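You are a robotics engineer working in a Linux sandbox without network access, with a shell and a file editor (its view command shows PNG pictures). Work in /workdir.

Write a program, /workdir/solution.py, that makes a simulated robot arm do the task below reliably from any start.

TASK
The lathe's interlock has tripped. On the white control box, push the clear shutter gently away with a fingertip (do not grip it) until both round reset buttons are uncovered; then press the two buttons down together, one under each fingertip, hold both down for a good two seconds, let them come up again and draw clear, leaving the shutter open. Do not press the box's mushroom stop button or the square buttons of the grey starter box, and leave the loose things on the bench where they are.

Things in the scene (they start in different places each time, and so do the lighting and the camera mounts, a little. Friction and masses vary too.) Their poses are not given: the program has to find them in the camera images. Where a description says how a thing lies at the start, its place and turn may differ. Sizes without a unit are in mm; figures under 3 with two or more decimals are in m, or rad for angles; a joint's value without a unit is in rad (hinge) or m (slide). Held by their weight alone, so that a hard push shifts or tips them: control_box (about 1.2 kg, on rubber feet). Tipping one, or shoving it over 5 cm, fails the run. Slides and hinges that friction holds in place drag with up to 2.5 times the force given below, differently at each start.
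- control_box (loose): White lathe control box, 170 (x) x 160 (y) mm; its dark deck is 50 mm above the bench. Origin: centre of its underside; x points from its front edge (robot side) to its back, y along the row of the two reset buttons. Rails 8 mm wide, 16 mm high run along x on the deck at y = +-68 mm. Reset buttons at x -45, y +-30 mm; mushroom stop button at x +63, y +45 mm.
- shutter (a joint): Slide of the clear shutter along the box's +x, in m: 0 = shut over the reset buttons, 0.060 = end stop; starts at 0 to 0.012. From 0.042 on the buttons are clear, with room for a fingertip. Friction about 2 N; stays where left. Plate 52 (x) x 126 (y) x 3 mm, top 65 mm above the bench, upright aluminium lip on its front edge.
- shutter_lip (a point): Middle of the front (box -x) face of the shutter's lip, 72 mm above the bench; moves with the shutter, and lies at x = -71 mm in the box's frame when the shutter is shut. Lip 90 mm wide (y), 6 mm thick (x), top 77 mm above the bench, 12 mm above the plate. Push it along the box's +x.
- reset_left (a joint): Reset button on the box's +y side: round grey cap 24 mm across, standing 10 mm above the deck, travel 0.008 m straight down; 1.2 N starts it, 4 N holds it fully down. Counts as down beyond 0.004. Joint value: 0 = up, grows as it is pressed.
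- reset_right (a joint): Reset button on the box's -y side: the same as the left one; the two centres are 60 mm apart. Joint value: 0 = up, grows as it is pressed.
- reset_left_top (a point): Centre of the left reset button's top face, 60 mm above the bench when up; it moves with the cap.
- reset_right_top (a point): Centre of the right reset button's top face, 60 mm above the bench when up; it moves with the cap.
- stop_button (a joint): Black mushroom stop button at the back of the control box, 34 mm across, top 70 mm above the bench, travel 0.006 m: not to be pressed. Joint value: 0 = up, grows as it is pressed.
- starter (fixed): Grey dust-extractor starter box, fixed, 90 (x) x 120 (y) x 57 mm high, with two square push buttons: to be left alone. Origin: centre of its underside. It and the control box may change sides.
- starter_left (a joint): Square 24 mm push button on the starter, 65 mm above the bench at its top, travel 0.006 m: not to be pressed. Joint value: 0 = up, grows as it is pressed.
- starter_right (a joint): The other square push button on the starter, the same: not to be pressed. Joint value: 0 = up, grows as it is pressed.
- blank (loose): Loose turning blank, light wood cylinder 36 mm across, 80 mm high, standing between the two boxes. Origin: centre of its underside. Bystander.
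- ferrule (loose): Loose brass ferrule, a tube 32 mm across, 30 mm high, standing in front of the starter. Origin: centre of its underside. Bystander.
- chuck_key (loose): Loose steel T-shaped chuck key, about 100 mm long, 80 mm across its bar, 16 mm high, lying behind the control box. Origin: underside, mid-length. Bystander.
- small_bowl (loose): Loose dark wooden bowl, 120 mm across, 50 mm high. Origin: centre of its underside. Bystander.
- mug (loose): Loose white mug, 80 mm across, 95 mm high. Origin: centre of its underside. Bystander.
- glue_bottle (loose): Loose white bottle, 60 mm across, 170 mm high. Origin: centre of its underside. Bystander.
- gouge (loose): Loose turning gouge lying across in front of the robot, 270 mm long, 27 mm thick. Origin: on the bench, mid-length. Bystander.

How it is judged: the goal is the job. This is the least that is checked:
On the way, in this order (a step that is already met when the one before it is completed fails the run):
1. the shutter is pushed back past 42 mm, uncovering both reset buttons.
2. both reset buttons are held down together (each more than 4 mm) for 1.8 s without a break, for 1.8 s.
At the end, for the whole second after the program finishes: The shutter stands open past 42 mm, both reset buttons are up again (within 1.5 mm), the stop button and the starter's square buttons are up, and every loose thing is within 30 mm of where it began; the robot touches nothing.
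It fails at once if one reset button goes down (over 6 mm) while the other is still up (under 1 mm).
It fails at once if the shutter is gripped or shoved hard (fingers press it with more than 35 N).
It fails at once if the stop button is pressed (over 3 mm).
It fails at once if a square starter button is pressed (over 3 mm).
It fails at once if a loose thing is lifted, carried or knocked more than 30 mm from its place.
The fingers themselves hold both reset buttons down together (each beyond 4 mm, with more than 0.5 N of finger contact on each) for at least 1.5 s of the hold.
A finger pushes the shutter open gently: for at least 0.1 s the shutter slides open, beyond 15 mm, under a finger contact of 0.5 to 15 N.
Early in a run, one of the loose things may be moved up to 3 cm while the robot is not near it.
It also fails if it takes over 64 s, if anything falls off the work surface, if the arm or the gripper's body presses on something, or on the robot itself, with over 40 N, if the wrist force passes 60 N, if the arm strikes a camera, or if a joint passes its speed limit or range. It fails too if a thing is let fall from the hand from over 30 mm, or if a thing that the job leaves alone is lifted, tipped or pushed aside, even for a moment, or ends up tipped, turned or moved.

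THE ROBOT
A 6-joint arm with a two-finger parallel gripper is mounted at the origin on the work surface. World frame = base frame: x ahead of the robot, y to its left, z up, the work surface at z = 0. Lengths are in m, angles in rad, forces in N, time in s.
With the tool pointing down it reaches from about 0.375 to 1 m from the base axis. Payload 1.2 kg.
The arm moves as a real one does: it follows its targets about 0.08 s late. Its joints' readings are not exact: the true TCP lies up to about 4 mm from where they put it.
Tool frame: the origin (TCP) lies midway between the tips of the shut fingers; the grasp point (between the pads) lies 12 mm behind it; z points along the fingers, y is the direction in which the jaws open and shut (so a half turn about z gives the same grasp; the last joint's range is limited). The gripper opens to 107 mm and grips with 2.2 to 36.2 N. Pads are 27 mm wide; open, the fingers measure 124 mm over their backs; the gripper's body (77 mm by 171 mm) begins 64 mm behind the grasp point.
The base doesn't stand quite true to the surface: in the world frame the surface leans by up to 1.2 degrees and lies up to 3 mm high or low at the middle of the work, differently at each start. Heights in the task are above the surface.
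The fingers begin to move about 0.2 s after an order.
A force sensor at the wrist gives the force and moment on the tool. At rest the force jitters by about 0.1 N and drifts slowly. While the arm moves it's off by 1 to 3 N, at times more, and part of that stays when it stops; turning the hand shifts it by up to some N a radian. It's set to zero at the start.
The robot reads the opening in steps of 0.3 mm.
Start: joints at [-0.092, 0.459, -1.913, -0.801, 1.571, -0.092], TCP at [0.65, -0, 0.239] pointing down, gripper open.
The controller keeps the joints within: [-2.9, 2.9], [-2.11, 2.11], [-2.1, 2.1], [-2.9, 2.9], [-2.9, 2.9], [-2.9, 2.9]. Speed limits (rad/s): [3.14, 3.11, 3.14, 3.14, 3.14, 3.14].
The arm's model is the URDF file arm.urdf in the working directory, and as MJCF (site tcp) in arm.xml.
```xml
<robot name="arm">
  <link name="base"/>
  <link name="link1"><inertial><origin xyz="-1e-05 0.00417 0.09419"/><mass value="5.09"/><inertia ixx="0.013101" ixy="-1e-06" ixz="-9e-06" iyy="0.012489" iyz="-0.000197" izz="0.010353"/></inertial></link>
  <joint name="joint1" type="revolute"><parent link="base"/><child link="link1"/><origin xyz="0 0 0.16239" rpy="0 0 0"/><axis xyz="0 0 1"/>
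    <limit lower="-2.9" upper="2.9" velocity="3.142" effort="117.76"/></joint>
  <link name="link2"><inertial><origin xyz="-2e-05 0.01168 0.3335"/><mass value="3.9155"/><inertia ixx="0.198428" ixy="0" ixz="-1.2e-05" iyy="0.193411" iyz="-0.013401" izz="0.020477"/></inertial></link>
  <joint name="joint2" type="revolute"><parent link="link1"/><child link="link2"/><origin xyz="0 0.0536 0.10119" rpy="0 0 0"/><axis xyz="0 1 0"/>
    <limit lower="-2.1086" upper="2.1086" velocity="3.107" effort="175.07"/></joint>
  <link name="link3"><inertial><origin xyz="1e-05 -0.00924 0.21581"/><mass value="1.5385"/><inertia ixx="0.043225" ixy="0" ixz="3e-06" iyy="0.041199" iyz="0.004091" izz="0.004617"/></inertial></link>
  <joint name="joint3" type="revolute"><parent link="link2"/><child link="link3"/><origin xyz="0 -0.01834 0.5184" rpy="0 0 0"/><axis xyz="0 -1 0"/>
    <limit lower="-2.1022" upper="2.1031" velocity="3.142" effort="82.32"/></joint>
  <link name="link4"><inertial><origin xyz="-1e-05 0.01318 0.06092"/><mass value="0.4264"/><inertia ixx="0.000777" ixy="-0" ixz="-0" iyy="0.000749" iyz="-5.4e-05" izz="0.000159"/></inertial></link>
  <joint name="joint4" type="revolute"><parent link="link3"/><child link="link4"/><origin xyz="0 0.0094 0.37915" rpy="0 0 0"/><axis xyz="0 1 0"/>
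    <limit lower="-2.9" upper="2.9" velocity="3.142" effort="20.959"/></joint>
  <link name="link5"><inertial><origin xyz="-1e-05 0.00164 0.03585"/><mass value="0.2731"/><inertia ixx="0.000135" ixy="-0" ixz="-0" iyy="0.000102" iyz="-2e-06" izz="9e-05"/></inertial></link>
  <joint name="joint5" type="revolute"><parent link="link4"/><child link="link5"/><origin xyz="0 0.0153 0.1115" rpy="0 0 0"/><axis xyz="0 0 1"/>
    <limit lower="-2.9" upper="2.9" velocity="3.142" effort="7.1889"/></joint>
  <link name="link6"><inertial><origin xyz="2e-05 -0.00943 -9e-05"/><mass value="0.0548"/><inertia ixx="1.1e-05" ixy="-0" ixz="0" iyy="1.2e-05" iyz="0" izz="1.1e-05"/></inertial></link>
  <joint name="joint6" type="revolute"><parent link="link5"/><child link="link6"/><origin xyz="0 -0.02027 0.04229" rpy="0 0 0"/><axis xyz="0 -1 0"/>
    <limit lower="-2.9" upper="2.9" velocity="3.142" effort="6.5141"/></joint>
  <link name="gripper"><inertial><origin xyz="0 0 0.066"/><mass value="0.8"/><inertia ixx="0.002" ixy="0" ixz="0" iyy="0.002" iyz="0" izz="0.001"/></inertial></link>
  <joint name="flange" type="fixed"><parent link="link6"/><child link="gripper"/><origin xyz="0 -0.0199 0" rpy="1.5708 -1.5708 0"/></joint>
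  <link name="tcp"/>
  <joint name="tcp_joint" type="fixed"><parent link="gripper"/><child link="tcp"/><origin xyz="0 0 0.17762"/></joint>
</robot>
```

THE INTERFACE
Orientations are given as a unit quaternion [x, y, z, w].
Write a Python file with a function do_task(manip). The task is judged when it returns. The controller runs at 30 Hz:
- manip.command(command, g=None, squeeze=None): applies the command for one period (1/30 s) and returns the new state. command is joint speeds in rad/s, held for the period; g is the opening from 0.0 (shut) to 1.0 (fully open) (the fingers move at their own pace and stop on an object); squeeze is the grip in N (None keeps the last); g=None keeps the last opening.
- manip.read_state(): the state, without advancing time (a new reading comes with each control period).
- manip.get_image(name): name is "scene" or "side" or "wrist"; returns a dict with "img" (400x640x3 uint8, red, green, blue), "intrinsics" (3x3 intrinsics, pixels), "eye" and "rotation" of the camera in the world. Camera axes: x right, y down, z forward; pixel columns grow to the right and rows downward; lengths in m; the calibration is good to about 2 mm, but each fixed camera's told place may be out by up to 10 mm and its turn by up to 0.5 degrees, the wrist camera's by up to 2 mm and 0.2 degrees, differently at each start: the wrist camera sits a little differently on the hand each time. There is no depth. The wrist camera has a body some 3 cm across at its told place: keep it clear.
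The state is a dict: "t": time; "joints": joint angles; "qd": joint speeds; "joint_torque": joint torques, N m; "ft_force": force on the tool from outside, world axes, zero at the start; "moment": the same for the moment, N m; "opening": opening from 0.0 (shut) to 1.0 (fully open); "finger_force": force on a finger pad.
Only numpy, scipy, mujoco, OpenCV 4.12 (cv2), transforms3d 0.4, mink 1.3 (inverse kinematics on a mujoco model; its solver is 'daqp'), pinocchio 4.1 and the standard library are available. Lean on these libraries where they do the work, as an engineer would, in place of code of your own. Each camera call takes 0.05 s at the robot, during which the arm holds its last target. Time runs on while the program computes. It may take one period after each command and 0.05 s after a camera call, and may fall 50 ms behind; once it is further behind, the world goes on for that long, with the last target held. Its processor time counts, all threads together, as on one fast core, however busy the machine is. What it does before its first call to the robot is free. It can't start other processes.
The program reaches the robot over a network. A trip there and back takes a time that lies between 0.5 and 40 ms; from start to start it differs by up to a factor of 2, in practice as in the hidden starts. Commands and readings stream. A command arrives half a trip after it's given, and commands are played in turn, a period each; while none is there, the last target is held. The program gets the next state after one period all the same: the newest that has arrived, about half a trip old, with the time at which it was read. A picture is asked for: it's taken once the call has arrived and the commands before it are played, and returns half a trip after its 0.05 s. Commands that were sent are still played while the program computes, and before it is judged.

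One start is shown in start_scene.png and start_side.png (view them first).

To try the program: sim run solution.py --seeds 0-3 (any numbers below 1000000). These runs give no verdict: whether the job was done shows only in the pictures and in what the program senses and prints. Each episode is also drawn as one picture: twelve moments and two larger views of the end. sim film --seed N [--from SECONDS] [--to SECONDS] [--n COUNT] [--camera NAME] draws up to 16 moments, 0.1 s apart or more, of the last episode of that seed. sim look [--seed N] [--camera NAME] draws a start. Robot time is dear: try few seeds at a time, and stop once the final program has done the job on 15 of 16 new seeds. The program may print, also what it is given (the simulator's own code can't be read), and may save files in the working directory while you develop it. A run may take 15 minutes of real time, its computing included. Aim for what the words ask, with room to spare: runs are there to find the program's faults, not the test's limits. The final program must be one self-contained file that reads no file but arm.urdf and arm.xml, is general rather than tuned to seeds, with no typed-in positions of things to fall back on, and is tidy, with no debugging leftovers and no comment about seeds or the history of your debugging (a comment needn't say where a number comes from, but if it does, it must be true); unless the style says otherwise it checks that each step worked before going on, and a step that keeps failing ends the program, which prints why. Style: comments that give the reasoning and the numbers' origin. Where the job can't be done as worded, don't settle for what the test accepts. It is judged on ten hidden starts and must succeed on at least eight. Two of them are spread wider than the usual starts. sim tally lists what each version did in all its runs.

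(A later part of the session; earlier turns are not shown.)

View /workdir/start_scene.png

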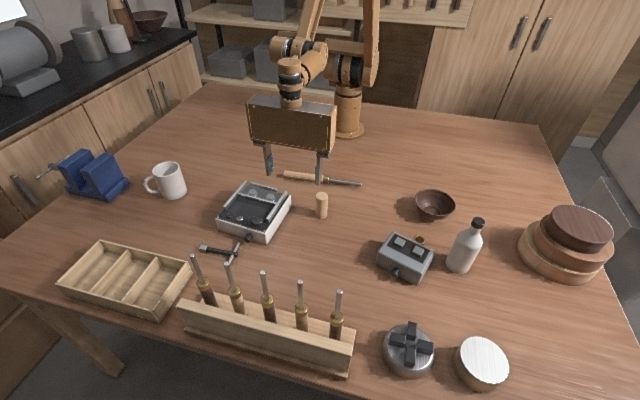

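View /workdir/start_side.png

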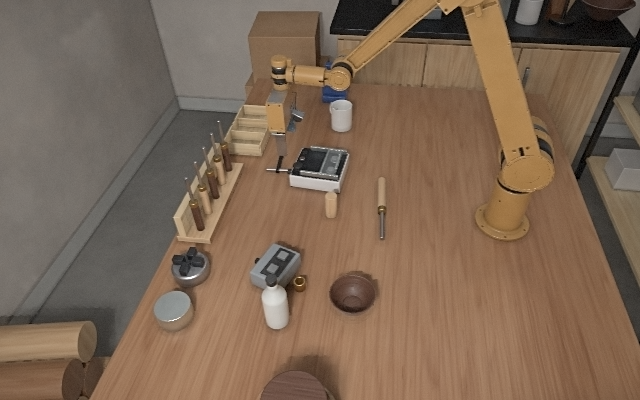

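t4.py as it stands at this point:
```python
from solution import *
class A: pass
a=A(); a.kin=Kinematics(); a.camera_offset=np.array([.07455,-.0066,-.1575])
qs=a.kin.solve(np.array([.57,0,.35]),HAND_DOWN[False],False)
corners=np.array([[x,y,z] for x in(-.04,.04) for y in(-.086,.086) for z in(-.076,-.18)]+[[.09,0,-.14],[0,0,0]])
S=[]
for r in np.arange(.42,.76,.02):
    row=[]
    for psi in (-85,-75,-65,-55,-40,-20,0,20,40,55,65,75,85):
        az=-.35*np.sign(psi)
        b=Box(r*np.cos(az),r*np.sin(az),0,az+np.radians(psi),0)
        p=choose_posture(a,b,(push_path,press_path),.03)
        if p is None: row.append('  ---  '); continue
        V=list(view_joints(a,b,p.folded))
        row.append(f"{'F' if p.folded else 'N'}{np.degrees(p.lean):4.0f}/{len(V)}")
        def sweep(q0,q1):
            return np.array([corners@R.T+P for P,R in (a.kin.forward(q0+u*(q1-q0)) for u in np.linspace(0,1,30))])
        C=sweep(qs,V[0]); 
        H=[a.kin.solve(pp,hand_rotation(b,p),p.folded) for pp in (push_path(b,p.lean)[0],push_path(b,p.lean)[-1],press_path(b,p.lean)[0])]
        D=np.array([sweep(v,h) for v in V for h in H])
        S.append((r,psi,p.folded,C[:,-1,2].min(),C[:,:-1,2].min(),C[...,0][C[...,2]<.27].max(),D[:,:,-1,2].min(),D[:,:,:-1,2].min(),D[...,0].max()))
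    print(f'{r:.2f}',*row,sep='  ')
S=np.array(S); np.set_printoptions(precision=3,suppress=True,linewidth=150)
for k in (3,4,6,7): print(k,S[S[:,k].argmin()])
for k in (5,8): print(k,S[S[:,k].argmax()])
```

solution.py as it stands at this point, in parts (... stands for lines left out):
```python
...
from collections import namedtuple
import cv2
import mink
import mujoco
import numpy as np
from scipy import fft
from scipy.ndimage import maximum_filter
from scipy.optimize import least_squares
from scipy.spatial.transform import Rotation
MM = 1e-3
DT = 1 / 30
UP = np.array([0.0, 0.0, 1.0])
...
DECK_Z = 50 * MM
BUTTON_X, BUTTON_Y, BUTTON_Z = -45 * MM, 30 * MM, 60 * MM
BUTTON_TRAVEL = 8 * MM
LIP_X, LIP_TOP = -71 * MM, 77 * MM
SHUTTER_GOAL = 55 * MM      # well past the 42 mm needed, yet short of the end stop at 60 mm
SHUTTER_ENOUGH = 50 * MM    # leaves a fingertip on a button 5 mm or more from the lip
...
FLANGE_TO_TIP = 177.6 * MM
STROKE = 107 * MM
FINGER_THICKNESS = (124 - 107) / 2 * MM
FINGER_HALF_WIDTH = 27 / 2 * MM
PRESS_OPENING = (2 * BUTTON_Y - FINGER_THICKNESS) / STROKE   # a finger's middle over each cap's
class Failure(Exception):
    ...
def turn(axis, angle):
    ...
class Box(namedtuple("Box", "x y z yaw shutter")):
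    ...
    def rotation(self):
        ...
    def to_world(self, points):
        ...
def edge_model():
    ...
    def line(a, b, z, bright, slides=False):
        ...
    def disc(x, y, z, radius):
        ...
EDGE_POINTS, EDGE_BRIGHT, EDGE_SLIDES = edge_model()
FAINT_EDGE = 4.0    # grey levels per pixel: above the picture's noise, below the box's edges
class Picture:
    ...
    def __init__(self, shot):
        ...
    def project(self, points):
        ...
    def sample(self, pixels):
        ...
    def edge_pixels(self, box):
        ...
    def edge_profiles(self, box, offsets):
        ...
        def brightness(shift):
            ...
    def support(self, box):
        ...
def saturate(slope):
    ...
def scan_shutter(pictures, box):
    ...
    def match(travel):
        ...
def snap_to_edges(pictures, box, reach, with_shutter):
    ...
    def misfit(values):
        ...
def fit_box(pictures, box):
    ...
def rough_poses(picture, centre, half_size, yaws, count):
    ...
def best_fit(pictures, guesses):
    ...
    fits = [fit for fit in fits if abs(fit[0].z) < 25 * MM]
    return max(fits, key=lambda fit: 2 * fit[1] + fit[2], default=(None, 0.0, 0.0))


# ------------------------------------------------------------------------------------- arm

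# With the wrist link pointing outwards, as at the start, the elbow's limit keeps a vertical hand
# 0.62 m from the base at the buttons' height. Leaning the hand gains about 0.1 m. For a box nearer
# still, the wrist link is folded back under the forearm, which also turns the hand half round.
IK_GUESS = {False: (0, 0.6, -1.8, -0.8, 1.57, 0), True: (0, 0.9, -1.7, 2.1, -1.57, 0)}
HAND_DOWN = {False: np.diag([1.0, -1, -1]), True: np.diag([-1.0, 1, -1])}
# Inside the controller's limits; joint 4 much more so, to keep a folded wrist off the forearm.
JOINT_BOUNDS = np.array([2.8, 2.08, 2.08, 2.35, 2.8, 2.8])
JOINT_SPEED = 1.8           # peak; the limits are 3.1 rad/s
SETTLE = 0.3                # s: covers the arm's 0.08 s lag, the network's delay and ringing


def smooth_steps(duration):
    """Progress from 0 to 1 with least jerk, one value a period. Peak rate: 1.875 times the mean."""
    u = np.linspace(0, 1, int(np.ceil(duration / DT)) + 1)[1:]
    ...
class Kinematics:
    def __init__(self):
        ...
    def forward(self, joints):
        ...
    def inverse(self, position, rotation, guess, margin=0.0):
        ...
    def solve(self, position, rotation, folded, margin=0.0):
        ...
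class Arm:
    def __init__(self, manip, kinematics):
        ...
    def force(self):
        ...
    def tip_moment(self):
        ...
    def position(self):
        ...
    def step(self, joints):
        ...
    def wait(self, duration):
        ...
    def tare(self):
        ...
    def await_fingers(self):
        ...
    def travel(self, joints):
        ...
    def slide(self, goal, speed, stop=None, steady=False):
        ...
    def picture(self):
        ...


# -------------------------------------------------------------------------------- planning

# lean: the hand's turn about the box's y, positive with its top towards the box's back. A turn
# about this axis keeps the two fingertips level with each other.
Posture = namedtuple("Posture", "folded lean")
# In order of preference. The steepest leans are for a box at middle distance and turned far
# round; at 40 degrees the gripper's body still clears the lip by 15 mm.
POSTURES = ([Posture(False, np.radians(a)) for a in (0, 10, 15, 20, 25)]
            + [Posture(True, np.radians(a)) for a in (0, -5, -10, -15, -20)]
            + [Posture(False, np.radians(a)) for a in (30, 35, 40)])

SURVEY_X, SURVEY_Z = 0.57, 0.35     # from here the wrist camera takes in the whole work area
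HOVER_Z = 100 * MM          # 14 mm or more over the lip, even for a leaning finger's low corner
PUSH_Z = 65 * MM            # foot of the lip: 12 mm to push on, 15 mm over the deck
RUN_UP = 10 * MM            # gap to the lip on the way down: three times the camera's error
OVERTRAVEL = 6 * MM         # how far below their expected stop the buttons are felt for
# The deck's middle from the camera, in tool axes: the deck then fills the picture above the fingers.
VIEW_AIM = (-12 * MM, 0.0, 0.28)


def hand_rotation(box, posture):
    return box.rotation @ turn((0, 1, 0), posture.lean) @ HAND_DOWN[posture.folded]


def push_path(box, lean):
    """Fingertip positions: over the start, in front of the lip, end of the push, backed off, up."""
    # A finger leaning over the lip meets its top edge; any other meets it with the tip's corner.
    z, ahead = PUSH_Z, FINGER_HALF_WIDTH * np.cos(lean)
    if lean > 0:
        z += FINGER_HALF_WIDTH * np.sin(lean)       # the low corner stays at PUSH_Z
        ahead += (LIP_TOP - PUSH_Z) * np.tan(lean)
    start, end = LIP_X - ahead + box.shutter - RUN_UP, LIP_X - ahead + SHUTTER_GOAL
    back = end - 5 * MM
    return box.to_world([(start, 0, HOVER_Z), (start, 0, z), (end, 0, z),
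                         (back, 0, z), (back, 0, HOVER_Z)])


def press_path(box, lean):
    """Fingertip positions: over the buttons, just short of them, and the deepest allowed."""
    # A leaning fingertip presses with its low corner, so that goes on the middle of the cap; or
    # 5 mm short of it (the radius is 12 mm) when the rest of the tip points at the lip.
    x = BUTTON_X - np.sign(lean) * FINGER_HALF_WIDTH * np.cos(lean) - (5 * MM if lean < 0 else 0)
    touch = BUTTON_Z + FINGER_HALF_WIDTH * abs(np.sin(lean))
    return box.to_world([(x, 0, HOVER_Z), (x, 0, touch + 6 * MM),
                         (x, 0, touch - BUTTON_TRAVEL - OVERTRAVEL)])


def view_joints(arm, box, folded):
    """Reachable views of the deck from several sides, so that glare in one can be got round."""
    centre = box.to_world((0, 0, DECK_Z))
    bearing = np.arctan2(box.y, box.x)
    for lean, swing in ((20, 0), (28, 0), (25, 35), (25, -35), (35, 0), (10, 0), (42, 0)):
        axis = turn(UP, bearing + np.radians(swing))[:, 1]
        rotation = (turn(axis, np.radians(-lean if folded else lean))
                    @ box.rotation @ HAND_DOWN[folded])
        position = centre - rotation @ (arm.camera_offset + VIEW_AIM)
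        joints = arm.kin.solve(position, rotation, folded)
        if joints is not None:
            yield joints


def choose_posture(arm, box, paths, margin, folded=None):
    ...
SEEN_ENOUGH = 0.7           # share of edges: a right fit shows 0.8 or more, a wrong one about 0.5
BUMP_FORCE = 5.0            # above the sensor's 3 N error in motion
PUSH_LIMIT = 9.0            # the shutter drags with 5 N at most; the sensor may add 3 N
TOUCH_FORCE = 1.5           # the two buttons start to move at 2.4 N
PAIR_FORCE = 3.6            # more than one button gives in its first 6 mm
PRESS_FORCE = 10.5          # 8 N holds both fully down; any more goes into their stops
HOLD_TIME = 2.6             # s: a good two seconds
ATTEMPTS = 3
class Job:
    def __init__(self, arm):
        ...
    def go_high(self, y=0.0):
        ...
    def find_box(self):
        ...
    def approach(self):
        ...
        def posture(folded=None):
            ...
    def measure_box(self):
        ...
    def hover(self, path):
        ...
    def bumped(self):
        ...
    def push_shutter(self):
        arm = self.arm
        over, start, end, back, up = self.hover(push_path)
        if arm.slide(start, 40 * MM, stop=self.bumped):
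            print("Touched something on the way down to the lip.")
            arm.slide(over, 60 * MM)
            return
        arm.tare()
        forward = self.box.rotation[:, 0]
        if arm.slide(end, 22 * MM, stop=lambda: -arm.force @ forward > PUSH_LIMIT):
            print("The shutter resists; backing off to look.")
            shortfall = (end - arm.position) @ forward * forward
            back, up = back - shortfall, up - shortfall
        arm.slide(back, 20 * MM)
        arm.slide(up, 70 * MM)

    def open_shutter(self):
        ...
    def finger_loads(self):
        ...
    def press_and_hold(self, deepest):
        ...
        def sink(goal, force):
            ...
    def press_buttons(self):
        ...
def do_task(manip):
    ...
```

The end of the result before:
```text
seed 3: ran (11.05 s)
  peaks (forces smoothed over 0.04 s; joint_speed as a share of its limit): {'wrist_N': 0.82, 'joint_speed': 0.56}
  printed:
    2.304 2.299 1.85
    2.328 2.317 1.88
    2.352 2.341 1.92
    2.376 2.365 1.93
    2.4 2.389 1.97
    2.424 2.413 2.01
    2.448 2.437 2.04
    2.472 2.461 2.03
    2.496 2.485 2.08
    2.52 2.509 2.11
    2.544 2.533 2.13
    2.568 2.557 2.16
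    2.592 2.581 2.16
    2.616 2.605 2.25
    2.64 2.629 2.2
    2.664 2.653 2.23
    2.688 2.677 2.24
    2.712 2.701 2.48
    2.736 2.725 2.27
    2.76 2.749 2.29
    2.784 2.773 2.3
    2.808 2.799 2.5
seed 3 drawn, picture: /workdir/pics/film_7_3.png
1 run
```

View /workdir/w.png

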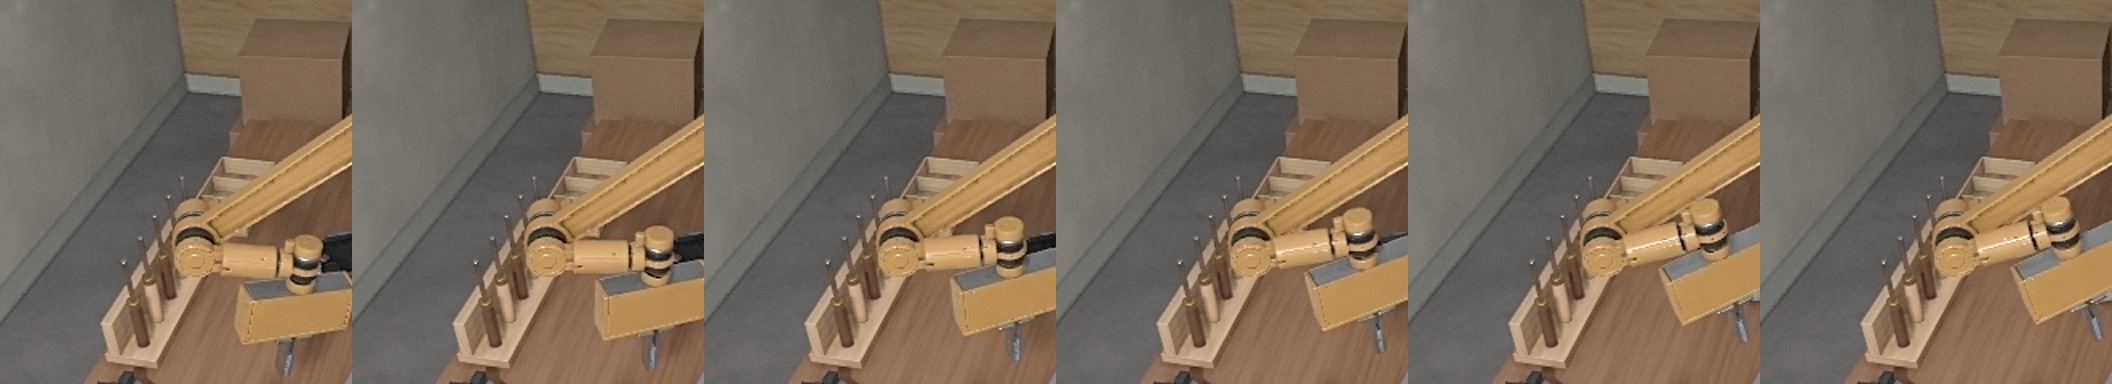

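```bash
cd /workdir; python - <<'E'
s=open('solution.py').read()
def rep(a,b):
    global s
    assert s.count(a)==1,a
    s=s.replace(a,b)
rep("""# Inside the controller's limits; joint 4 much more so, to keep a folded wrist off the forearm.
JOINT_BOUNDS = np.array([2.8, 2.08, 2.08, 2.35, 2.8, 2.8])
""","""# Inside the controller's limits. The folded wrist was measured clear of the forearm up to 2.8 at
# joint 4, with the hand in the arm's plane; for views, which swing it sideways, more is kept.
JOINT_BOUNDS = np.array([2.8, 2.08, 2.08, 2.7, 2.8, 2.8])
VIEW_FOLD_BOUND = 2.45
""")
rep("""        if joints is not None:
            yield""","""        if joints is not None and joints[3] < VIEW_FOLD_BOUND:
            yield""")
a=s.index("# In order of preference. The st"); b=s.index("SURVEY_X, SURVEY_Z =")
s=s[:a]+'''# In order of preference: a slight lean is quicker than folding the wrist.
POSTURES = ([Posture(False, np.radians(a)) for a in (0, 10, 15)]
            + [Posture(True, np.radians(a)) for a in (0, -5, -10, -15)]
            + [Posture(False, np.radians(a)) for a in (20, 25)])

'''+s[b:]
rep("Leaning the hand gains about 0.1 m.","Leaning the hand gains some cm.")
rep("# 14 mm or more over","# 17 mm or more over")
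open('solution.py','w').write(s)
E
sed -i 's/(-85,-75,-65,-55,-40,-20,0,20,40,55,65,75,85)/(-100,-85,-75,-65,-40,-20,0,20,40,65,75,85,100)/; s/np.arange(.42,.76,.02)/np.arange(.43,.76,.01)/' t4.py; python t4.py
```

```text
0.43  F   0/4  F   0/4  F   0/4  F   0/4  F   0/5  F   0/5  F   0/5  F   0/5  F   0/5  F   0/4  F   0/4  F   0/4  F   0/2
0.44  F   0/4  F   0/4  F   0/4  F   0/5  F   0/5  F   0/5  F   0/5  F   0/5  F   0/5  F   0/4  F   0/4  F   0/4  F   0/3
0.45  F   0/4  F   0/4  F   0/5  F   0/5  F   0/5  F   0/5  F   0/5  F   0/5  F   0/5  F   0/5  F   0/4  F   0/4  F   0/4
0.46  F   0/4  F   0/5  F   0/5  F   0/5  F   0/5  F   0/6  F   0/6  F   0/6  F   0/5  F   0/5  F   0/5  F   0/4  F   0/4
0.47  F   0/5  F   0/5  F   0/5  F   0/5  F   0/6  F   0/6  F   0/6  F   0/6  F   0/5  F   0/5  F   0/5  F   0/5  F   0/4
0.48  F   0/5  F   0/5  F   0/5  F   0/6  F   0/6  F   0/6  F   0/6  F   0/6  F   0/6  F   0/5  F   0/5  F   0/5  F   0/4
0.49  F   0/5  F   0/5  F   0/6  F   0/6  F   0/6  F   0/6  F   0/6  F   0/6  F   0/6  F   0/5  F   0/5  F   0/5  F   0/5
0.50  F   0/5  F   0/6  F   0/6  F   0/6  F   0/6  F   0/6  F   0/6  F   0/6  F   0/6  F   0/6  F   0/5  F   0/5  F   0/5
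0.51  F   0/5  F   0/6  F   0/6  F   0/6  F   0/6  F   0/7  F   0/7  F   0/7  F   0/6  F   0/6  F   0/6  F   0/5  F   0/5
0.52  F   0/6  F   0/6  F   0/6  F   0/6  F   0/7  F   0/7  F   0/7  F   0/7  F   0/6  F   0/6  F   0/6  F   0/6  F   0/5
0.53  F   0/6  F   0/6  F   0/6  F   0/7  F   0/7  F   0/7  F   0/7  F   0/7  F   0/7  F   0/6  F   0/6  F   0/6  F   0/5
0.54  F   0/6  F   0/6  F   0/7  F   0/7  F   0/7  F   0/7  F   0/7  F   0/7  F   0/7  F   0/6  F   0/6  F   0/6  F   0/6
0.55  F   0/6  F   0/7  F   0/7  F   0/7  F   0/7  F   0/7  F   0/7  F   0/7  F   0/7  F   0/7  F   0/6  F   0/6  F   0/6
0.56  F   0/6  F   0/7  F   0/7  F   0/7  F   0/7  F   0/7  F   0/7  F   0/7  F   0/7  F   0/7  F   0/7  F   0/6  F   0/6
0.57  F   0/7  F   0/7  F   0/7  F   0/7  F   0/7  F   0/6  F   0/6  F   0/7  F   0/7  F   0/7  F   0/7  F   0/7  F   0/6
0.58  F   0/7  F   0/7  F   0/7  F   0/7  F   0/6  F   0/6  F   0/6  F   0/6  F   0/7  F   0/7  F   0/7  F   0/7  F   0/7
0.59  F   0/7  F   0/7  F   0/7  F   0/7  F   0/6  F   0/6  F   0/6  F   0/6  F   0/6  F   0/7  F   0/7  F   0/7  F   0/7
0.60  F   0/7  F   0/7  F   0/7  F   0/6  F   0/6  F   0/6  F   0/6  F   0/6  F   0/6  F   0/7  F   0/7  F   0/7  F   0/7
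0.61  F   0/7  F   0/7  F   0/6  F   0/6  F   0/6  F   0/6  F   0/6  F   0/6  F   0/6  F   0/6  F   0/7  F   0/7  F   0/7
0.62  F   0/7  F   0/6  F   0/6  F   0/6  F   0/6  F   0/6  F   0/6  F   0/6  F   0/6  F   0/6  F   0/7  F   0/7  F   0/7
0.63    ---    F   0/6  F   0/6  F   0/6  F   0/6  F   0/6  F   0/6  F   0/6  F   0/6  F   0/6  F   0/6  F   0/7    ---  
0.64  N   0/7  N   0/7  F   0/6  F   0/6  F   0/6  F   0/6  F   0/6  F   0/6  F   0/6  F   0/6  F   0/6  N   0/7  N   0/7
0.65  N   0/7  N   0/7  N  10/7  F   0/6  F   0/6  F   0/6  F   0/6  F   0/6  F   0/6  F   0/6  N  10/7  N   0/7  N   0/7
0.66  N   0/7  N   0/7  N   0/7  N  10/7  F   0/6  F   0/6  F   0/6  F   0/6  F   0/6  N  10/7  N   0/7  N   0/7  N   0/7
0.67  N   0/7  N   0/7  N   0/7  N  10/7  N  15/7  N  15/7  F   0/6  N  15/7  N  15/7  N  10/7  N   0/7  N   0/7  N   0/7
0.68  N   0/7  N   0/7  N   0/7  N   0/7  N  10/7  N  15/7  N  15/7  N  15/7  N  10/7  N   0/7  N   0/7  N   0/7  N   0/7
0.69  N   0/7  N   0/7  N   0/7  N   0/7  N  10/7  N  10/7  N  15/7  N  10/7  N  10/7  N   0/7  N   0/7  N   0/7  N   0/7
0.70  N   0/7  N   0/7  N   0/7  N   0/7  N  10/7  N  10/7  N  10/7  N  10/7  N  10/7  N   0/7  N   0/7  N   0/7  N   0/7
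0.71  N   0/7  N   0/7  N   0/7  N   0/7  N   0/7  N  10/7  N  10/7  N  10/7  N   0/7  N   0/7  N   0/7  N   0/7  N   0/7
0.72  N   0/7  N   0/7  N   0/7  N   0/7  N   0/7  N  10/7  N  10/7  N  10/7  N   0/7  N   0/7  N   0/7  N   0/7  N   0/7
0.73  N   0/7  N   0/7  N   0/7  N   0/7  N   0/7  N   0/7  N  10/7  N   0/7  N   0/7  N   0/7  N   0/7  N   0/7  N   0/7
0.74  N   0/7  N   0/7  N   0/7  N   0/7  N   0/7  N   0/7  N   0/7  N   0/7  N   0/7  N   0/7  N   0/7  N   0/7  N   0/7
0.75  N   0/7  N   0/7  N   0/7  N   0/7  N   0/7  N   0/7  N   0/7  N   0/7  N   0/7  N   0/7  N   0/7  N   0/7  N   0/7
3 [  0.43  100.      1.      0.14    0.151   0.539   0.1     0.172   0.49 ]
4 [  0.43  100.      1.      0.14    0.151   0.539   0.1     0.172   0.49 ]
6 [  0.64  100.      0.      0.159   0.199   0.752   0.083   0.117   0.856]
7 [  0.64  100.      0.      0.159   0.199   0.752   0.083   0.117   0.856]
5 [  0.75  100.      0.      0.159   0.199   0.85    0.085   0.12    0.961]
8 [  0.75  100.      0.      0.159   0.199   0.85    0.085   0.12    0.961]
```

```bash
cd /workdir; python - <<'E'
s=open('solution.py').read()
def rep(a,b):
    global s
    assert s.count(a)==1,a
    s=s.replace(a,b)
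a=s.index("POSTURES = ("); b=s.index("SURVEY_X, SURVEY_Z =")
s=s[:a]+'POSTURES = [Posture(False, np.radians(a)) for a in (0, 10, 15)] + [Posture(True, 0.0)]\n\n'+s[b:]
a=s.index("    # A finger leaning over the lip"); b=s.index("    start, end = LIP_X")
s=s[:a]+'''    # A leaning finger has its front corner lowest, at PUSH_Z, and meets the lip's top edge.
    z = PUSH_Z + FINGER_HALF_WIDTH * np.sin(lean)
    ahead = FINGER_HALF_WIDTH * np.cos(lean) + (LIP_TOP - PUSH_Z) * np.tan(lean)
'''+s[b:]
a=s.index("    # A leaning fingertip presses"); b=s.index("    return box.to_world([(x, 0, HOVER_Z)")
s=s[:a]+'''    # A leaning fingertip presses with its front corner, so that goes on the middle of the cap.
    x = BUTTON_X - (FINGER_HALF_WIDTH * np.cos(lean) if lean else 0.0)
    touch = BUTTON_Z + FINGER_HALF_WIDTH * np.sin(lean)
'''+s[b:]
rep(", (10, 0), (42, 0)):",", (10, 0)):")
rep("""        joints = arm.kin.solve(position, rotation, folded)
        if joints is not None and""","""        position += rotation[:, 2] * max(0.0, VIEW_Z - position[2]) / rotation[2, 2]
        joints = arm.kin.solve(position, rotation, folded)
        if joints is not None and""")
rep("VIEW_AIM = (-12 * MM, 0.0, 0.28)\n","VIEW_AIM = (-12 * MM, 0.0, 0.28)\nVIEW_Z = 0.185              # fingertips stay over the tallest loose thing, the 170 mm bottle\n")
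rep("# 17 mm or more over","# 19 mm or more over")
open('solution.py','w').write(s)
E
python t4.py | tail -14; sed -i 's/EXTRA=True/EXTRA=False/' tail.txt; cat solution.py tail.txt > dev.py; for s in 6 11 14 19; do sim run dev.py --seeds $s; done
```

```text
0.68  N   0/6  N   0/6  N   0/6  N   0/6  N  10/6  N  15/6  N  15/6  N  15/6  N  10/6  N   0/6  N   0/6  N   0/6  N   0/6
0.69  N   0/6  N   0/6  N   0/6  N   0/6  N  10/6  N  10/6  N  15/6  N  10/6  N  10/6  N   0/6  N   0/6  N   0/6  N   0/6
0.70  N   0/6  N   0/6  N   0/6  N   0/6  N  10/6  N  10/6  N  10/6  N  10/6  N  10/6  N   0/6  N   0/6  N   0/6  N   0/6
0.71  N   0/6  N   0/6  N   0/6  N   0/6  N   0/6  N  10/6  N  10/6  N  10/6  N   0/6  N   0/6  N   0/6  N   0/6  N   0/6
0.72  N   0/6  N   0/6  N   0/6  N   0/6  N   0/6  N  10/6  N  10/6  N  10/6  N   0/6  N   0/6  N   0/6  N   0/6  N   0/6
0.73  N   0/6  N   0/6  N   0/6  N   0/6  N   0/6  N   0/6  N  10/6  N   0/6  N   0/6  N   0/6  N   0/6  N   0/6  N   0/6
0.74  N   0/6  N   0/6  N   0/6  N   0/6  N   0/6  N   0/6  N   0/6  N   0/6  N   0/6  N   0/6  N   0/6  N   0/6  N   0/6
0.75  N   0/6  N   0/6  N   0/6  N   0/6  N   0/6  N   0/6  N   0/6  N   0/6  N   0/6  N   0/6  N   0/6  N   0/6  N   0/6
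3 [   0.43  -100.       1.       0.181    0.191    0.505    0.1      0.176    0.491]
4 [  0.43  100.      1.      0.185   0.189   0.512   0.1     0.176   0.49 ]
6 [ 0.73  20.     0.     0.185  0.234  0.73   0.097  0.162  0.851]
7 [ 0.65  75.     0.     0.185  0.224  0.739  0.098  0.153  0.841]
5 [  0.75  100.      0.      0.185   0.225   0.859   0.098   0.161   0.969]
8 [  0.75  100.      0.      0.185   0.225   0.859   0.098   0.161   0.969]
seed 6: ran (33.52 s, 0.94 s of it while the program computed)
  peaks (forces smoothed over 0.04 s; joint_speed as a share of its limit): {'wrist_N': 11.54, 'joint_speed': 0.57}
  printed:
    survey [ 0.5227  0.2346  0.0078 -0.0429  0.004 ] 0.83 1.4667
    close [ 0.5257  0.2346  0.0061 -0.0397  0.0034] 0.89 0.97 5.75 [ 0.26  0.71 -1.44  2.22 -1.63  0.31]
    posture True 0.0
    close [ 0.537   0.2344  0.006  -0.0446  0.0437] 0.91 0.99 13.9 [ 0.26  0.71 -1.44  2.22 -1.62  0.31]
    posture True 0.0
    close [ 0.537   0.2343  0.0059 -0.0439  0.0549] 0.91 1.0 20.2083 [ 0.26  0.73 -1.4   2.24 -1.62  0.31]
    posture True 0.0
    press 14.6 8.0 [-0.8 -0.3 11.7]
    hold 11.241685860614151 [7.81478592 3.73577379]
    close [ 0.537   0.2343  0.006  -0.0442  0.0548] 0.91 0.99 32.0333 [ 0.26  0.73 -1.4   2.23 -1.62  0.31]
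    Done: both buttons held, shutter open by 55 mm.
    saved 4
seed 6 drawn, picture: /workdir/pics/film_8_6.png
1 run
seed 11: ran (27.62 s, 1.07 s of it while the program computed)
  peaks (forces smoothed over 0.04 s; joint_speed as a share of its limit): {'wrist_N': 12.24, 'joint_speed': 0.57}
  printed:
    survey [ 0.5469  0.2396 -0.005  -0.7461  0.0024] 0.95 1.4667
    close [ 0.5522  0.2387 -0.002  -0.7431  0.0019] 0.93 1.0 6.0167 [ 0.19  0.71 -1.47  2.19 -1.65  0.95]
    posture True 0.0
    close [ 0.5521  0.2386 -0.0019 -0.7435  0.0567] 0.89 0.97 14.225 [ 0.18  0.72 -1.45  2.2  -1.65  0.94]
    posture True 0.0
    press 14.4 8.1 [-0.1 -1.  12.5]
    hold 11.919493300630212 [8.04785953 4.13735836]
    close [ 0.5521  0.2386 -0.0018 -0.7432  0.0567] 0.9 0.97 26.15 [ 0.18  0.72 -1.45  2.2  -1.65  0.94]
    Done: both buttons held, shutter open by 57 mm.
    saved 5
seed 11 drawn, picture: /workdir/pics/film_9_11.png
1 run
seed 14: ran (25.67 s, 1.51 s of it while the program computed)
  peaks (forces smoothed over 0.04 s; joint_speed as a share of its limit): {'wrist_N': 16.37, 'joint_speed': 0.43}
  printed:
    survey [ 0.6357 -0.2269  0.0063  0.4274  0.0029] 0.84 1.4667
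    close [ 0.635  -0.2286  0.005   0.4317  0.0021] 0.86 1.0 4.1417 [-0.49  0.64 -1.6  -0.33  1.52 -0.91]
    posture False 10.0
    close [ 0.635  -0.2286  0.0049  0.4321  0.0538] 0.95 1.0 12.275 [-0.49  0.65 -1.6  -0.33  1.52 -0.91]
    posture False 0.0
    press 14.0 7.5 [-8.5  4.2 12.9]
    hold 12.707795919071671 [6.10087811 6.91610559]
    close [ 0.635  -0.2286  0.0048  0.4315  0.0538] 0.96 1.0 24.175 [-0.49  0.65 -1.6  -0.33  1.52 -0.91]
    Done: both buttons held, shutter open by 54 mm.
    saved 6
seed 14 drawn, picture: /workdir/pics/film_10_14.png
1 run
seed 19: ran (26.79 s, 0.78 s of it while the program computed)
  peaks (forces smoothed over 0.04 s; joint_speed as a share of its limit): {'wrist_N': 13.04, 'joint_speed': 0.57}
  printed:
    survey [ 0.467  -0.0777 -0.0028 -0.6292  0.0104] 0.78 1.4667
    close [ 4.674e-01 -8.050e-02  4.000e-04 -6.262e-01  1.000e-02] 0.89 1.0 5.7333 [-0.36  0.56 -1.76  2.04 -1.64  0.28]
    posture True 0.0
    close [ 4.675e-01 -8.060e-02  3.000e-04 -6.275e-01  5.510e-02] 0.89 0.99 13.55 [-0.37  0.57 -1.76  2.05 -1.64  0.27]
    posture True 0.0
    press 13.6 7.2 [ 1.8  0.1 13. ]
    hold 12.66232843502435 [10.10495474  2.82325533]
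    close [ 4.675e-01 -8.050e-02  3.000e-04 -6.273e-01  5.510e-02] 0.89 0.98 25.3083 [-0.37  0.57 -1.76  2.05 -1.64  0.27]
    Done: both buttons held, shutter open by 55 mm.
    saved 7
seed 19 drawn, picture: /workdir/pics/film_11_19.png
1 run
```

```bash
cd /workdir; cat > t6.py <<'E'
import pickle,numpy as np,sys
from solution import *
np.set_printoptions(suppress=True,linewidth=150)
k=Kinematics()
def show(n,b,t0,t1,st):
    log,sh=pickle.load(open(f'data/r{n}.pkl','rb')); b=Box(*b,0)
    for c,s in log[::st]:
        if t0<s['t']<t1:
            p=(k.forward(s['joints'])[0]-b[:3])@b.rotation
            print(round(s['t'],2),(p*1e3).round(1),(s['ft_force']@b.rotation).round(1),(s['moment']@b.rotation).round(2),round(s['opening'],3))
    print()
if __name__=='__main__':
  show(4,(0.5257,0.2346,0.0061,-0.0397),8.6,12.6,2)
  show(4,(0.5257,0.2346,0.0061,-0.0397),17,19,3)
  show(6,(0.635,-0.2286,0.005,0.4317),15,22.6,4)
E
python t6.py; sim film --seed 6 --from 9 --to 12.5 --n 8 --camera wrist
```

```text
8.67 [-90.9   0.   64.8] [-2.  -4.9  0.1] [-0.13  0.08 -0.04] 0.005
8.73 [-90.9   0.   64.8] [-1.9 -4.9  0.3] [-0.14  0.09 -0.05] 0.005
8.8 [-90.9   0.   64.8] [-2.1 -4.6  0.1] [-0.14  0.08 -0.05] 0.005
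8.87 [-90.9   0.   64.8] [-2.1 -4.8  0.2] [-0.13  0.08 -0.06] 0.005
8.93 [-90.9   0.   64.8] [-1.8 -4.8  0.2] [-0.14  0.07 -0.05] 0.005
9.0 [-90.9   0.   64.8] [-2.  -4.6  0.1] [-0.12  0.07 -0.06] 0.005
9.07 [-90.9   0.   64.9] [-2.  -4.6 -0. ] [-0.13  0.08 -0.05] 0.005
9.13 [-90.9   0.   64.9] [-2.1 -4.9 -0. ] [-0.14  0.08 -0.06] 0.005
9.2 [-90.8  -0.   64.9] [-2.2 -4.9  0.2] [-0.15  0.09 -0.05] 0.005
9.27 [-90.3   0.1  65. ] [-1.9 -5.1 -0.1] [-0.14  0.09 -0.06] 0.005
9.33 [-89.6   0.1  65.3] [-1.7 -5.  -0. ] [-0.16  0.08 -0.06] 0.005
9.4 [-88.8   0.2  65.6] [-1.7 -5.2  0. ] [-0.15  0.09 -0.06] 0.005
9.47 [-87.9   0.2  65.6] [-2.1 -5.   0.1] [-0.14  0.09 -0.06] 0.005
9.53 [-86.9   0.2  65.5] [-2.2 -5.1  0.6] [-0.15  0.09 -0.06] 0.005
9.6 [-85.7   0.1  65.3] [-1.9 -5.   0.2] [-0.15  0.07 -0.06] 0.005
9.67 [-84.3   0.1  65.2] [-1.7 -5.1 -0. ] [-0.15  0.09 -0.06] 0.005
9.73 [-82.7   0.1  65.1] [-2.7 -4.8 -0.1] [-0.14  0.1  -0.05] 0.005
9.8 [-80.9   0.1  65.1] [-1.8 -5.1  0.4] [-0.17  0.12 -0.05] 0.005
9.87 [-80.1   0.1  65.1] [-6.3 -4.2  0.2] [-0.06  0.84 -0.02] 0.005
9.93 [-78.    0.1  65.1] [-6.5 -5.1  0.9] [-0.22  0.85 -0.04] 0.005
10.0 [-75.4   0.1  65. ] [-6.3 -5.4  0.1] [-0.25  0.86 -0.05] 0.005
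10.07 [-72.8   0.1  65. ] [-6.4 -5.4  0.6] [-0.24  0.86 -0.04] 0.005
10.13 [-70.    0.1  65. ] [-6.  -5.2  0.4] [-0.25  0.87 -0.04] 0.005
10.2 [-67.3   0.1  64.9] [-6.  -5.7 -0.1] [-0.24  0.86 -0.05] 0.005
10.27 [-64.5   0.   64.9] [-6.  -5.2 -0.3] [-0.26  0.86 -0.06] 0.005
10.33 [-61.8   0.1  64.9] [-6.2 -5.6 -0.9] [-0.25  0.87 -0.05] 0.005
10.4 [-59.    0.   64.9] [-6.6 -5.6 -1.1] [-0.26  0.87 -0.04] 0.005
10.47 [-56.3   0.   64.8] [-6.2 -5.3 -1.1] [-0.28  0.88 -0.05] 0.005
10.53 [-53.6   0.   64.8] [-5.7 -5.1 -1.7] [-0.29  0.88 -0.06] 0.005
10.6 [-50.9   0.   64.8] [-6.1 -6.  -1.7] [-0.3   0.9  -0.05] 0.005
10.67 [-48.4  -0.   64.8] [-6.1 -6.3 -2.3] [-0.31  0.89 -0.03] 0.005
10.73 [-45.9  -0.   64.7] [-6.  -6.2 -3. ] [-0.32  0.9  -0.05] 0.005
10.8 [-43.6  -0.   64.7] [-6.2 -6.1 -3.3] [-0.34  0.9  -0.05] 0.005
10.87 [-41.4   0.   64.7] [-5.9 -5.7 -2.9] [-0.32  0.89 -0.06] 0.005
10.93 [-39.4   0.1  64.7] [-6.3 -5.3 -3.3] [-0.19  0.89 -0.05] 0.005
11.0 [-37.4   0.2  64.7] [-5.6 -5.  -2.8] [-0.15  0.8  -0.04] 0.005
11.07 [-35.8   0.2  64.8] [-5.9 -4.8 -3.1] [-0.15  0.81 -0.04] 0.005
11.13 [-34.3   0.2  64.9] [-5.6 -5.1 -3. ] [-0.14  0.83 -0.03] 0.005
11.2 [-33.1   0.2  64.9] [-5.  -5.  -3.3] [-0.13  0.8  -0.05] 0.005
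11.27 [-32.    0.2  64.9] [-5.6 -5.3 -3.4] [-0.13  0.81 -0.06] 0.005
11.33 [-31.2   0.1  64.9] [-5.4 -4.7 -3.5] [-0.13  0.8  -0.05] 0.005
11.4 [-30.5   0.1  64.9] [-5.7 -4.8 -3.3] [-0.13  0.81 -0.04] 0.005
11.47 [-30.    0.1  64.9] [-5.7 -4.8 -3. ] [-0.13  0.82 -0.04] 0.005
11.53 [-29.6   0.1  65. ] [-5.4 -4.9 -3.4] [-0.12  0.81 -0.04] 0.005
11.6 [-29.4   0.1  65. ] [-5.7 -4.8 -3.4] [-0.12  0.81 -0.04] 0.005
11.67 [-29.3   0.1  65. ] [-5.4 -4.9 -3.1] [-0.14  0.82 -0.05] 0.005
11.73 [-29.2   0.1  65. ] [-5.5 -4.7 -3.7] [-0.12  0.81 -0.06] 0.005
11.8 [-29.2   0.1  65. ] [-5.3 -4.8 -3.4] [-0.13  0.79 -0.04] 0.005
11.87 [-29.3   0.   65. ] [-2.1 -4.3  0.2] [-0.05  0.16 -0.04] 0.005
11.93 [-30.1  -0.3  64.7] [-1.6 -5.2  0.3] [-0.15  0.06 -0.05] 0.005
12.0 [-32.2  -0.5  64.8] [-2.5 -5.3  0.1] [-0.13  0.1  -0.06] 0.005
12.07 [-33.4  -0.4  65.2] [-2.5 -4.9  0.2] [-0.14  0.1  -0.05] 0.005
12.13 [-33.5  -0.2  65.6] [-1.8 -5.   0. ] [-0.15  0.09 -0.05] 0.005
12.2 [-33.8  -0.2  67.2] [-1.8 -4.8 -0.4] [-0.14  0.08 -0.05] 0.005
12.27 [-34.5  -0.4  72.2] [-2.4 -5.2 -0.4] [-0.15  0.08 -0.05] 0.005
12.33 [-34.7  -0.4  80.5] [-1.2 -4.8 -0.4] [-0.16  0.1  -0.06] 0.005
12.4 [-34.3  -0.1  89.9] [-2.2 -4.7  1.2] [-0.14  0.08 -0.05] 0.005
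12.47 [-33.8   0.1  97.6] [-1.5 -4.6  0.5] [-0.15  0.08 -0.05] 0.005
12.53 [-33.5   0.3 101.4] [-2.1 -4.9  0.9] [-0.14  0.07 -0.05] 0.005

17.01 [-39.3   0.5  64.6] [-1.8 -5.   0.3] [-0.13  0.09 -0.05] 0.005
17.11 [-39.3   0.5  64.7] [-1.9 -4.8  0.1] [-0.14  0.08 -0.06] 0.005
17.21 [-39.2   0.5  64.6] [-2.5 -4.8  0.2] [-0.14  0.09 -0.05] 0.005
17.31 [-37.9   0.6  65.3] [-2.3 -4.6  0.3] [-0.14  0.09 -0.05] 0.005
17.41 [-35.3   0.7  65.7] [-2.  -4.2 -0.3] [-0.13  0.09 -0.05] 0.005
17.51 [-31.9   0.6  65.4] [-1.5 -4.5 -0.1] [-0.16  0.09 -0.06] 0.005
17.61 [-28.7   0.5  65.2] [-6.4 -4.8 -0.2] [-0.07  0.88 -0.02] 0.005
17.71 [-25.4   0.5  65.1] [-5.6 -4.8  2.2] [-0.16  0.81 -0.02] 0.005
17.81 [-21.8   0.5  65. ] [-5.9 -5.1  2.8] [-0.16  0.78 -0.03] 0.005
17.91 [-19.3   0.5  65. ] [-6.1 -5.2  3.4] [-0.12  0.77 -0.03] 0.005
18.01 [-18.2   0.5  64.9] [-5.7 -4.9  3.1] [-0.13  0.75 -0.03] 0.005
18.11 [-18.    0.5  65. ] [-5.8 -5.   2.7] [-0.12  0.78 -0.03] 0.005
18.21 [-18.2   0.2  64.1] [-1.6 -5.  -0.1] [-0.15  0.04 -0.05] 0.005
18.31 [-21.1  -0.2  63.8] [-2.2 -5.1  0.1] [-0.15  0.11 -0.05] 0.005
18.41 [-22.3  -0.   64.6] [-2.2 -4.9  0.2] [-0.14  0.09 -0.06] 0.005
18.51 [-22.6   0.1  66.7] [-2.  -4.4 -0.2] [-0.14  0.07 -0.05] 0.005
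18.61 [-23.4  -0.   75.7] [-1.3 -4.6 -0.6] [-0.15  0.09 -0.05] 0.005
18.71 [-22.9   0.3  89.7] [-0.8 -5.4  1.1] [-0.14  0.09 -0.06] 0.005
18.81 [-22.3   0.6  99.8] [-1.9 -4.6  1.5] [-0.15  0.07 -0.05] 0.005
18.91 [-22.3   0.7 101.6] [-2.1 -4.9 -0. ] [-0.15  0.1  -0.06] 0.005

15.11 [-44.7  -0.3  66.3] [ 0.2 -0.2  0.1] [ 0.01 -0.    0.  ] 0.481
15.24 [-44.7  -0.4  66.3] [0.1 0.  0.2] [ 0. -0. -0.] 0.481
15.38 [-44.7  -0.4  66.3] [ 0.  -0.3  0.2] [ 0.02  0.01 -0.01] 0.481
15.51 [-44.7  -0.4  66.3] [0.2 0.1 0.1] [ 0.01 -0.    0.  ] 0.481
15.64 [-44.6  -0.4  66.4] [ 0.1 -0.2 -0.1] [ 0.01 -0.   -0.  ] 0.481
15.78 [-44.5  -0.6  66.3] [-0.1 -0.1  0.1] [ 0.02 -0.01 -0.  ] 0.481
15.91 [-44.6  -0.5  65.3] [-0.1  0.  -0.1] [0.01 0.   0.01] 0.481
16.04 [-44.7  -0.4  64.3] [-0.3  0.3  0.2] [ 0.    0.01 -0.01] 0.481
16.18 [-44.7  -0.4  63.6] [ 0.1 -0.   0.1] [ 0.    0.   -0.02] 0.481
16.31 [-44.7  -0.4  62.9] [-0.  -0.1 -0.1] [ 0.01 -0.   -0.01] 0.481
16.44 [-44.7  -0.4  62.2] [ 0.2 -0.3  0.2] [0.   0.02 0.01] 0.481
16.57 [-44.7  -0.4  61.6] [ 0.  -0.  -0.2] [ 0. -0. -0.] 0.481
16.71 [-44.7  -0.4  60.9] [ 0.4  0.1 -0. ] [ 0.01  0.   -0.  ] 0.481
16.84 [-44.7  -0.4  60.3] [-0.3  0.5  1.2] [ 0.09  0.08 -0.01] 0.481
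16.98 [-44.6  -0.4  59.8] [-0.8  1.1  2.6] [ 0.2   0.16 -0.02] 0.481
17.11 [-44.6  -0.4  59.1] [-0.9  1.   2.9] [ 0.22  0.18 -0.01] 0.481
17.24 [-44.6  -0.4  58.4] [-0.6  0.8  3.4] [ 0.16  0.14 -0.01] 0.481
17.38 [-44.6  -0.5  57.7] [-1.1  1.4  3.8] [ 0.24  0.21 -0.01] 0.481
17.51 [-44.6  -0.5  57. ] [-1.4  1.8  4.6] [ 0.33  0.3  -0.  ] 0.481
17.64 [-44.6  -0.5  56.3] [-2.   1.8  4.9] [ 0.42  0.38 -0.01] 0.481
17.77 [-44.6  -0.5  55.6] [-2.2  2.7  5.4] [ 0.49  0.45 -0.01] 0.481
17.91 [-44.6  -0.5  55. ] [-3.   3.1  6. ] [ 0.58  0.52 -0.  ] 0.481
18.04 [-44.6  -0.5  54.4] [-2.9  3.3  6. ] [ 0.66  0.58 -0.02] 0.481
18.18 [-44.6  -0.5  53.8] [-3.3  3.9  6.5] [ 0.75  0.66 -0.01] 0.481
18.31 [-44.6  -0.5  53.1] [-3.8  4.   7. ] [ 0.81  0.72 -0.  ] 0.481
18.44 [-44.6  -0.6  52.5] [-4.3  4.3  8. ] [ 0.86  0.78 -0.02] 0.481
18.57 [-44.5  -0.6  52.4] [-6.1  7.4 12.7] [ 1.26  1.15 -0.05] 0.481
18.71 [-44.5  -0.6  52.4] [-6.   7.3 13. ] [ 1.31  1.16 -0.05] 0.481
18.84 [-44.5  -0.6  52.4] [-6.1  7.3 13.2] [ 1.29  1.17 -0.03] 0.481
18.98 [-44.5  -0.6  52.4] [-6.1  7.5 13.1] [ 1.28  1.16 -0.05] 0.481
19.11 [-44.5  -0.6  52.4] [-6.1  7.3 13.1] [ 1.29  1.16 -0.04] 0.481
19.24 [-44.5  -0.6  52.4] [-6.   7.5 13.1] [ 1.29  1.17 -0.04] 0.481
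19.38 [-44.6  -0.6  52.4] [-6.2  7.4 13.2] [ 1.3   1.16 -0.04] 0.481
19.51 [-44.6  -0.6  52.4] [-5.9  7.3 13.3] [ 1.29  1.17 -0.04] 0.481
19.64 [-44.5  -0.6  52.4] [-6.2  7.4 13.2] [ 1.3   1.16 -0.04] 0.481
19.77 [-44.5  -0.6  52.4] [-5.9  7.1 13. ] [ 1.29  1.16 -0.04] 0.481
19.91 [-44.5  -0.6  52.4] [-6.   7.1 13.1] [ 1.3   1.16 -0.03] 0.481
20.04 [-44.5  -0.6  52.4] [-6.   7.4 13.1] [ 1.3   1.16 -0.04] 0.481
20.18 [-44.5  -0.6  52.4] [-5.9  7.4 12.9] [ 1.29  1.16 -0.04] 0.481
20.31 [-44.5  -0.6  52.4] [-6.1  7.2 13.1] [ 1.29  1.16 -0.04] 0.481
20.44 [-44.5  -0.6  52.4] [-6.1  7.4 13.3] [ 1.3   1.16 -0.04] 0.481
20.57 [-44.5  -0.6  52.4] [-6.2  7.3 13.3] [ 1.3   1.16 -0.04] 0.481
20.71 [-44.5  -0.6  52.4] [-5.8  7.3 13.2] [ 1.28  1.16 -0.04] 0.481
20.84 [-44.6  -0.6  52.4] [-6.2  7.3 13.2] [ 1.3   1.16 -0.04] 0.481
20.98 [-44.5  -0.6  52.4] [-5.9  7.3 13.2] [ 1.29  1.16 -0.05] 0.481
21.11 [-44.5  -0.6  52.4] [-6.   7.4 13.3] [ 1.3   1.17 -0.04] 0.481
21.24 [-44.5  -0.6  52.4] [-6.2  7.5 13.2] [ 1.3   1.16 -0.03] 0.481
21.38 [-44.5  -0.6  52.4] [-6.1  7.2 13.2] [ 1.31  1.17 -0.04] 0.481
21.51 [-44.5  -0.6  52.4] [-6.   7.2 13.1] [ 1.3   1.16 -0.03] 0.481
21.64 [-44.5  -0.6  52.4] [-5.2  6.1 11.8] [ 1.11  0.98 -0.03] 0.481
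21.77 [-44.6  -0.5  54.2] [-1.2  1.9  6.1] [ 0.39  0.3  -0.04] 0.481
21.91 [-44.6  -0.4  58.5] [0.  0.4 2.8] [ 0.15  0.09 -0.03] 0.481
22.04 [-44.8  -0.2  63. ] [-0.   0.2  0.3] [ 0.    0.01 -0.  ] 0.481
22.18 [-44.8  -0.3  65.9] [-0.1  0.1 -0.2] [ 0. -0. -0.] 0.481
22.31 [-44.8  -0.3  66.3] [ 0.1 -0.2 -0.2] [ 0.01 -0.    0.  ] 0.481
22.44 [-45.2   0.2  69.6] [-0.   0.3 -1. ] [ 0.01 -0.    0.  ] 0.481
22.57 [-44.9  -0.1  82.9] [ 0.7  0.  -0.3] [ 0.    0.01 -0.  ] 0.481

picture: /workdir/pics/part_0_6.png
```

```bash
cd /workdir; python - <<'E'
s=open('solution.py').read()
def rep(a,b):
    global s
    assert s.count(a)==1,a
    s=s.replace(a,b)
rep("PUSH_Z = 65 * MM            # foot of the lip: 12 mm to push on, 15 mm over the deck\n",
"""# The fingertip sticks to the lip, so a push that rose against the bench's lean would take weight
# off the box's feet and let it slide. Sloping down by 6 degrees presses it onto them instead.
PUSH_SLOPE = np.tan(np.radians(6))
PUSH_Z = 62 * MM            # at the end, between the caps; the lip is first met at 68 mm or lower
""")
rep("""    back = end - 5 * MM
    return box.to_world([(start, 0, HOVER_Z), (start, 0, z), (end, 0, z),
""","""    back = end - 5 * MM
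    return box.to_world([(start, 0, HOVER_Z), (start, 0, z + PUSH_SLOPE * (end - start)), (end, 0, z),
""")
rep("""            shortfall = (end - arm.position) @ forward * forward
            back, up = back - shortfall, up - shortfall
""","""            shortfall = end - arm.position
            back, up = back - shortfall, up - shortfall
""")
rep("""        arm.slide(back, 20 * MM)
""","""        print("push", (arm.force@self.box.rotation).round(1))  #DBG
        arm.slide(back, 20 * MM)
""")
open('solution.py','w').write(s)
E
cat solution.py tail.txt > dev.py; for s in 6 28 18 26 5; do sim run dev.py --seeds $s | grep -v -e '^1 run' -e drawn -e printed; done
```

```text
seed 6: ran (27.02 s, 0.65 s of it while the program computed)
  peaks (forces smoothed over 0.04 s; joint_speed as a share of its limit): {'wrist_N': 12.1, 'joint_speed': 0.57}
    survey [ 0.5227  0.2346  0.0078 -0.0429  0.004 ] 0.83 1.4667
    close [ 0.5257  0.2346  0.0062 -0.04    0.0034] 0.88 0.96 5.525 [ 0.26  0.71 -1.44  2.22 -1.63  0.31]
    posture True 0.0
    push [-3.8 -0.2  3.8]
    close [ 0.5257  0.2346  0.0061 -0.0423  0.055 ] 0.92 0.99 13.675 [ 0.26  0.71 -1.44  2.22 -1.62  0.31]
    posture True 0.0
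    press 14.5 8.0 [-0.5 -0.3 12. ]
    hold 11.863068569829906 [8.36131217 3.73604344]
    close [ 0.5257  0.2347  0.0061 -0.042   0.0549] 0.92 1.0 25.525 [ 0.26  0.71 -1.44  2.22 -1.63  0.31]
    Done: both buttons held, shutter open by 55 mm.
    saved 8
seed 28: ran (27.01 s, 1.04 s of it while the program computed)
  peaks (forces smoothed over 0.04 s; joint_speed as a share of its limit): {'wrist_N': 11.79, 'joint_speed': 0.57}
    survey [ 0.5368  0.2762  0.0037 -0.0028  0.0066] 0.88 1.4667
    close [ 0.5369  0.2738  0.0044 -0.0069  0.0057] 0.84 0.91 5.9333 [ 0.32  0.76 -1.34  2.26 -1.62  0.33]
    posture True 0.0
    push [-2.5 -0.1  2.4]
    close [ 0.5369  0.2738  0.0043 -0.0069  0.054 ] 0.87 0.86 13.9417 [ 0.32  0.76 -1.35  2.26 -1.62  0.33]
    posture True 0.0
    press 15.6 8.0 [ 0.6  0.1 11.8]
    hold 11.51439804030097 [7.8407774  3.94790084]
    close [ 0.5369  0.2738  0.0043 -0.0067  0.0539] 0.87 0.86 25.5167 [ 0.32  0.76 -1.35  2.26 -1.62  0.33]
    Done: both buttons held, shutter open by 54 mm.
    saved 9
seed 18: ran (27.82 s, 0.85 s of it while the program computed)
  peaks (forces smoothed over 0.04 s; joint_speed as a share of its limit): {'wrist_N': 12.1, 'joint_speed': 0.57}
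    survey [ 0.5583 -0.2601  0.0018 -0.9818  0.0011] 0.96 1.4667
    close [ 5.600e-01 -2.601e-01  5.800e-03 -9.767e-01  9.000e-04] 0.92 0.99 5.7667 [-0.59  0.78 -1.31  2.28 -1.62  0.4 ]
    posture True 0.0
    push [-2.4 -0.3  2.2]
    close [ 0.56   -0.26    0.0058 -0.9775  0.056 ] 0.92 0.98 13.975 [-0.59  0.78 -1.3   2.29 -1.62  0.4 ]
    posture True 0.0
    press 11.9 7.1 [ 0.6  0.2 12. ]
    hold 11.765420123299794 [8.79726051 3.28681645]
    close [ 0.56   -0.26    0.0057 -0.9773  0.056 ] 0.93 0.99 26.3333 [-0.59  0.78 -1.3   2.29 -1.62  0.4 ]
    Done: both buttons held, shutter open by 56 mm.
    saved 10
seed 26: ran (27.22 s, 0.58 s of it while the program computed)
  peaks (forces smoothed over 0.04 s; joint_speed as a share of its limit): {'wrist_N': 11.63, 'joint_speed': 0.57}
    survey [ 0.5186  0.2147 -0.0026  0.4797  0.0028] 0.99 1.4667
    close [ 5.243e-01  2.126e-01 -5.000e-04  4.856e-01  2.400e-03] 0.82 1.0 5.5 [ 0.3   0.7  -1.49  2.18 -1.6  -0.18]
    posture True 0.0
    push [-3.8  0.1  4.1]
    close [5.238e-01 2.124e-01 3.000e-04 4.843e-01 5.710e-02] 0.74 1.0 13.5417 [ 0.29  0.71 -1.47  2.19 -1.6  -0.19]
    posture True 0.0
    press 13.2 7.8 [ 0.2  0.1 11.6]
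    hold 11.465387313141775 [3.66539524 8.00818641]
    close [0.5235 0.2123 0.0006 0.4845 0.0574] 0.73 1.0 25.7 [ 0.29  0.7  -1.47  2.19 -1.6  -0.19]
    Done: both buttons held, shutter open by 57 mm.
    saved 11
seed 5: ran (26.52 s, 0.53 s of it while the program computed)
  peaks (forces smoothed over 0.04 s; joint_speed as a share of its limit): {'wrist_N': 12.37, 'joint_speed': 0.57}
    survey [ 0.6287 -0.1862 -0.0061 -0.1697  0.0035] 0.98 1.4667
    close [ 0.6263 -0.1853 -0.0035 -0.1702  0.0037] 0.8 1.0 5.4833 [-0.37  0.86 -1.15  2.36 -1.6  -0.19]
    posture True 0.0
    push [-2.2 -0.1  2.5]
    close [ 0.6262 -0.1853 -0.0035 -0.169   0.0545] 0.78 0.98 13.4583 [-0.37  0.86 -1.15  2.36 -1.6  -0.19]
    posture True 0.0
    press 15.6 7.1 [-1.   0.9 12.7]
    hold 12.222594764970294 [9.37070948 3.13586328]
    close [ 0.6263 -0.1853 -0.0036 -0.17    0.0545] 0.81 1.0 25.0333 [-0.37  0.86 -1.15  2.36 -1.6  -0.19]
    Done: both buttons held, shutter open by 54 mm.
    saved 12
```

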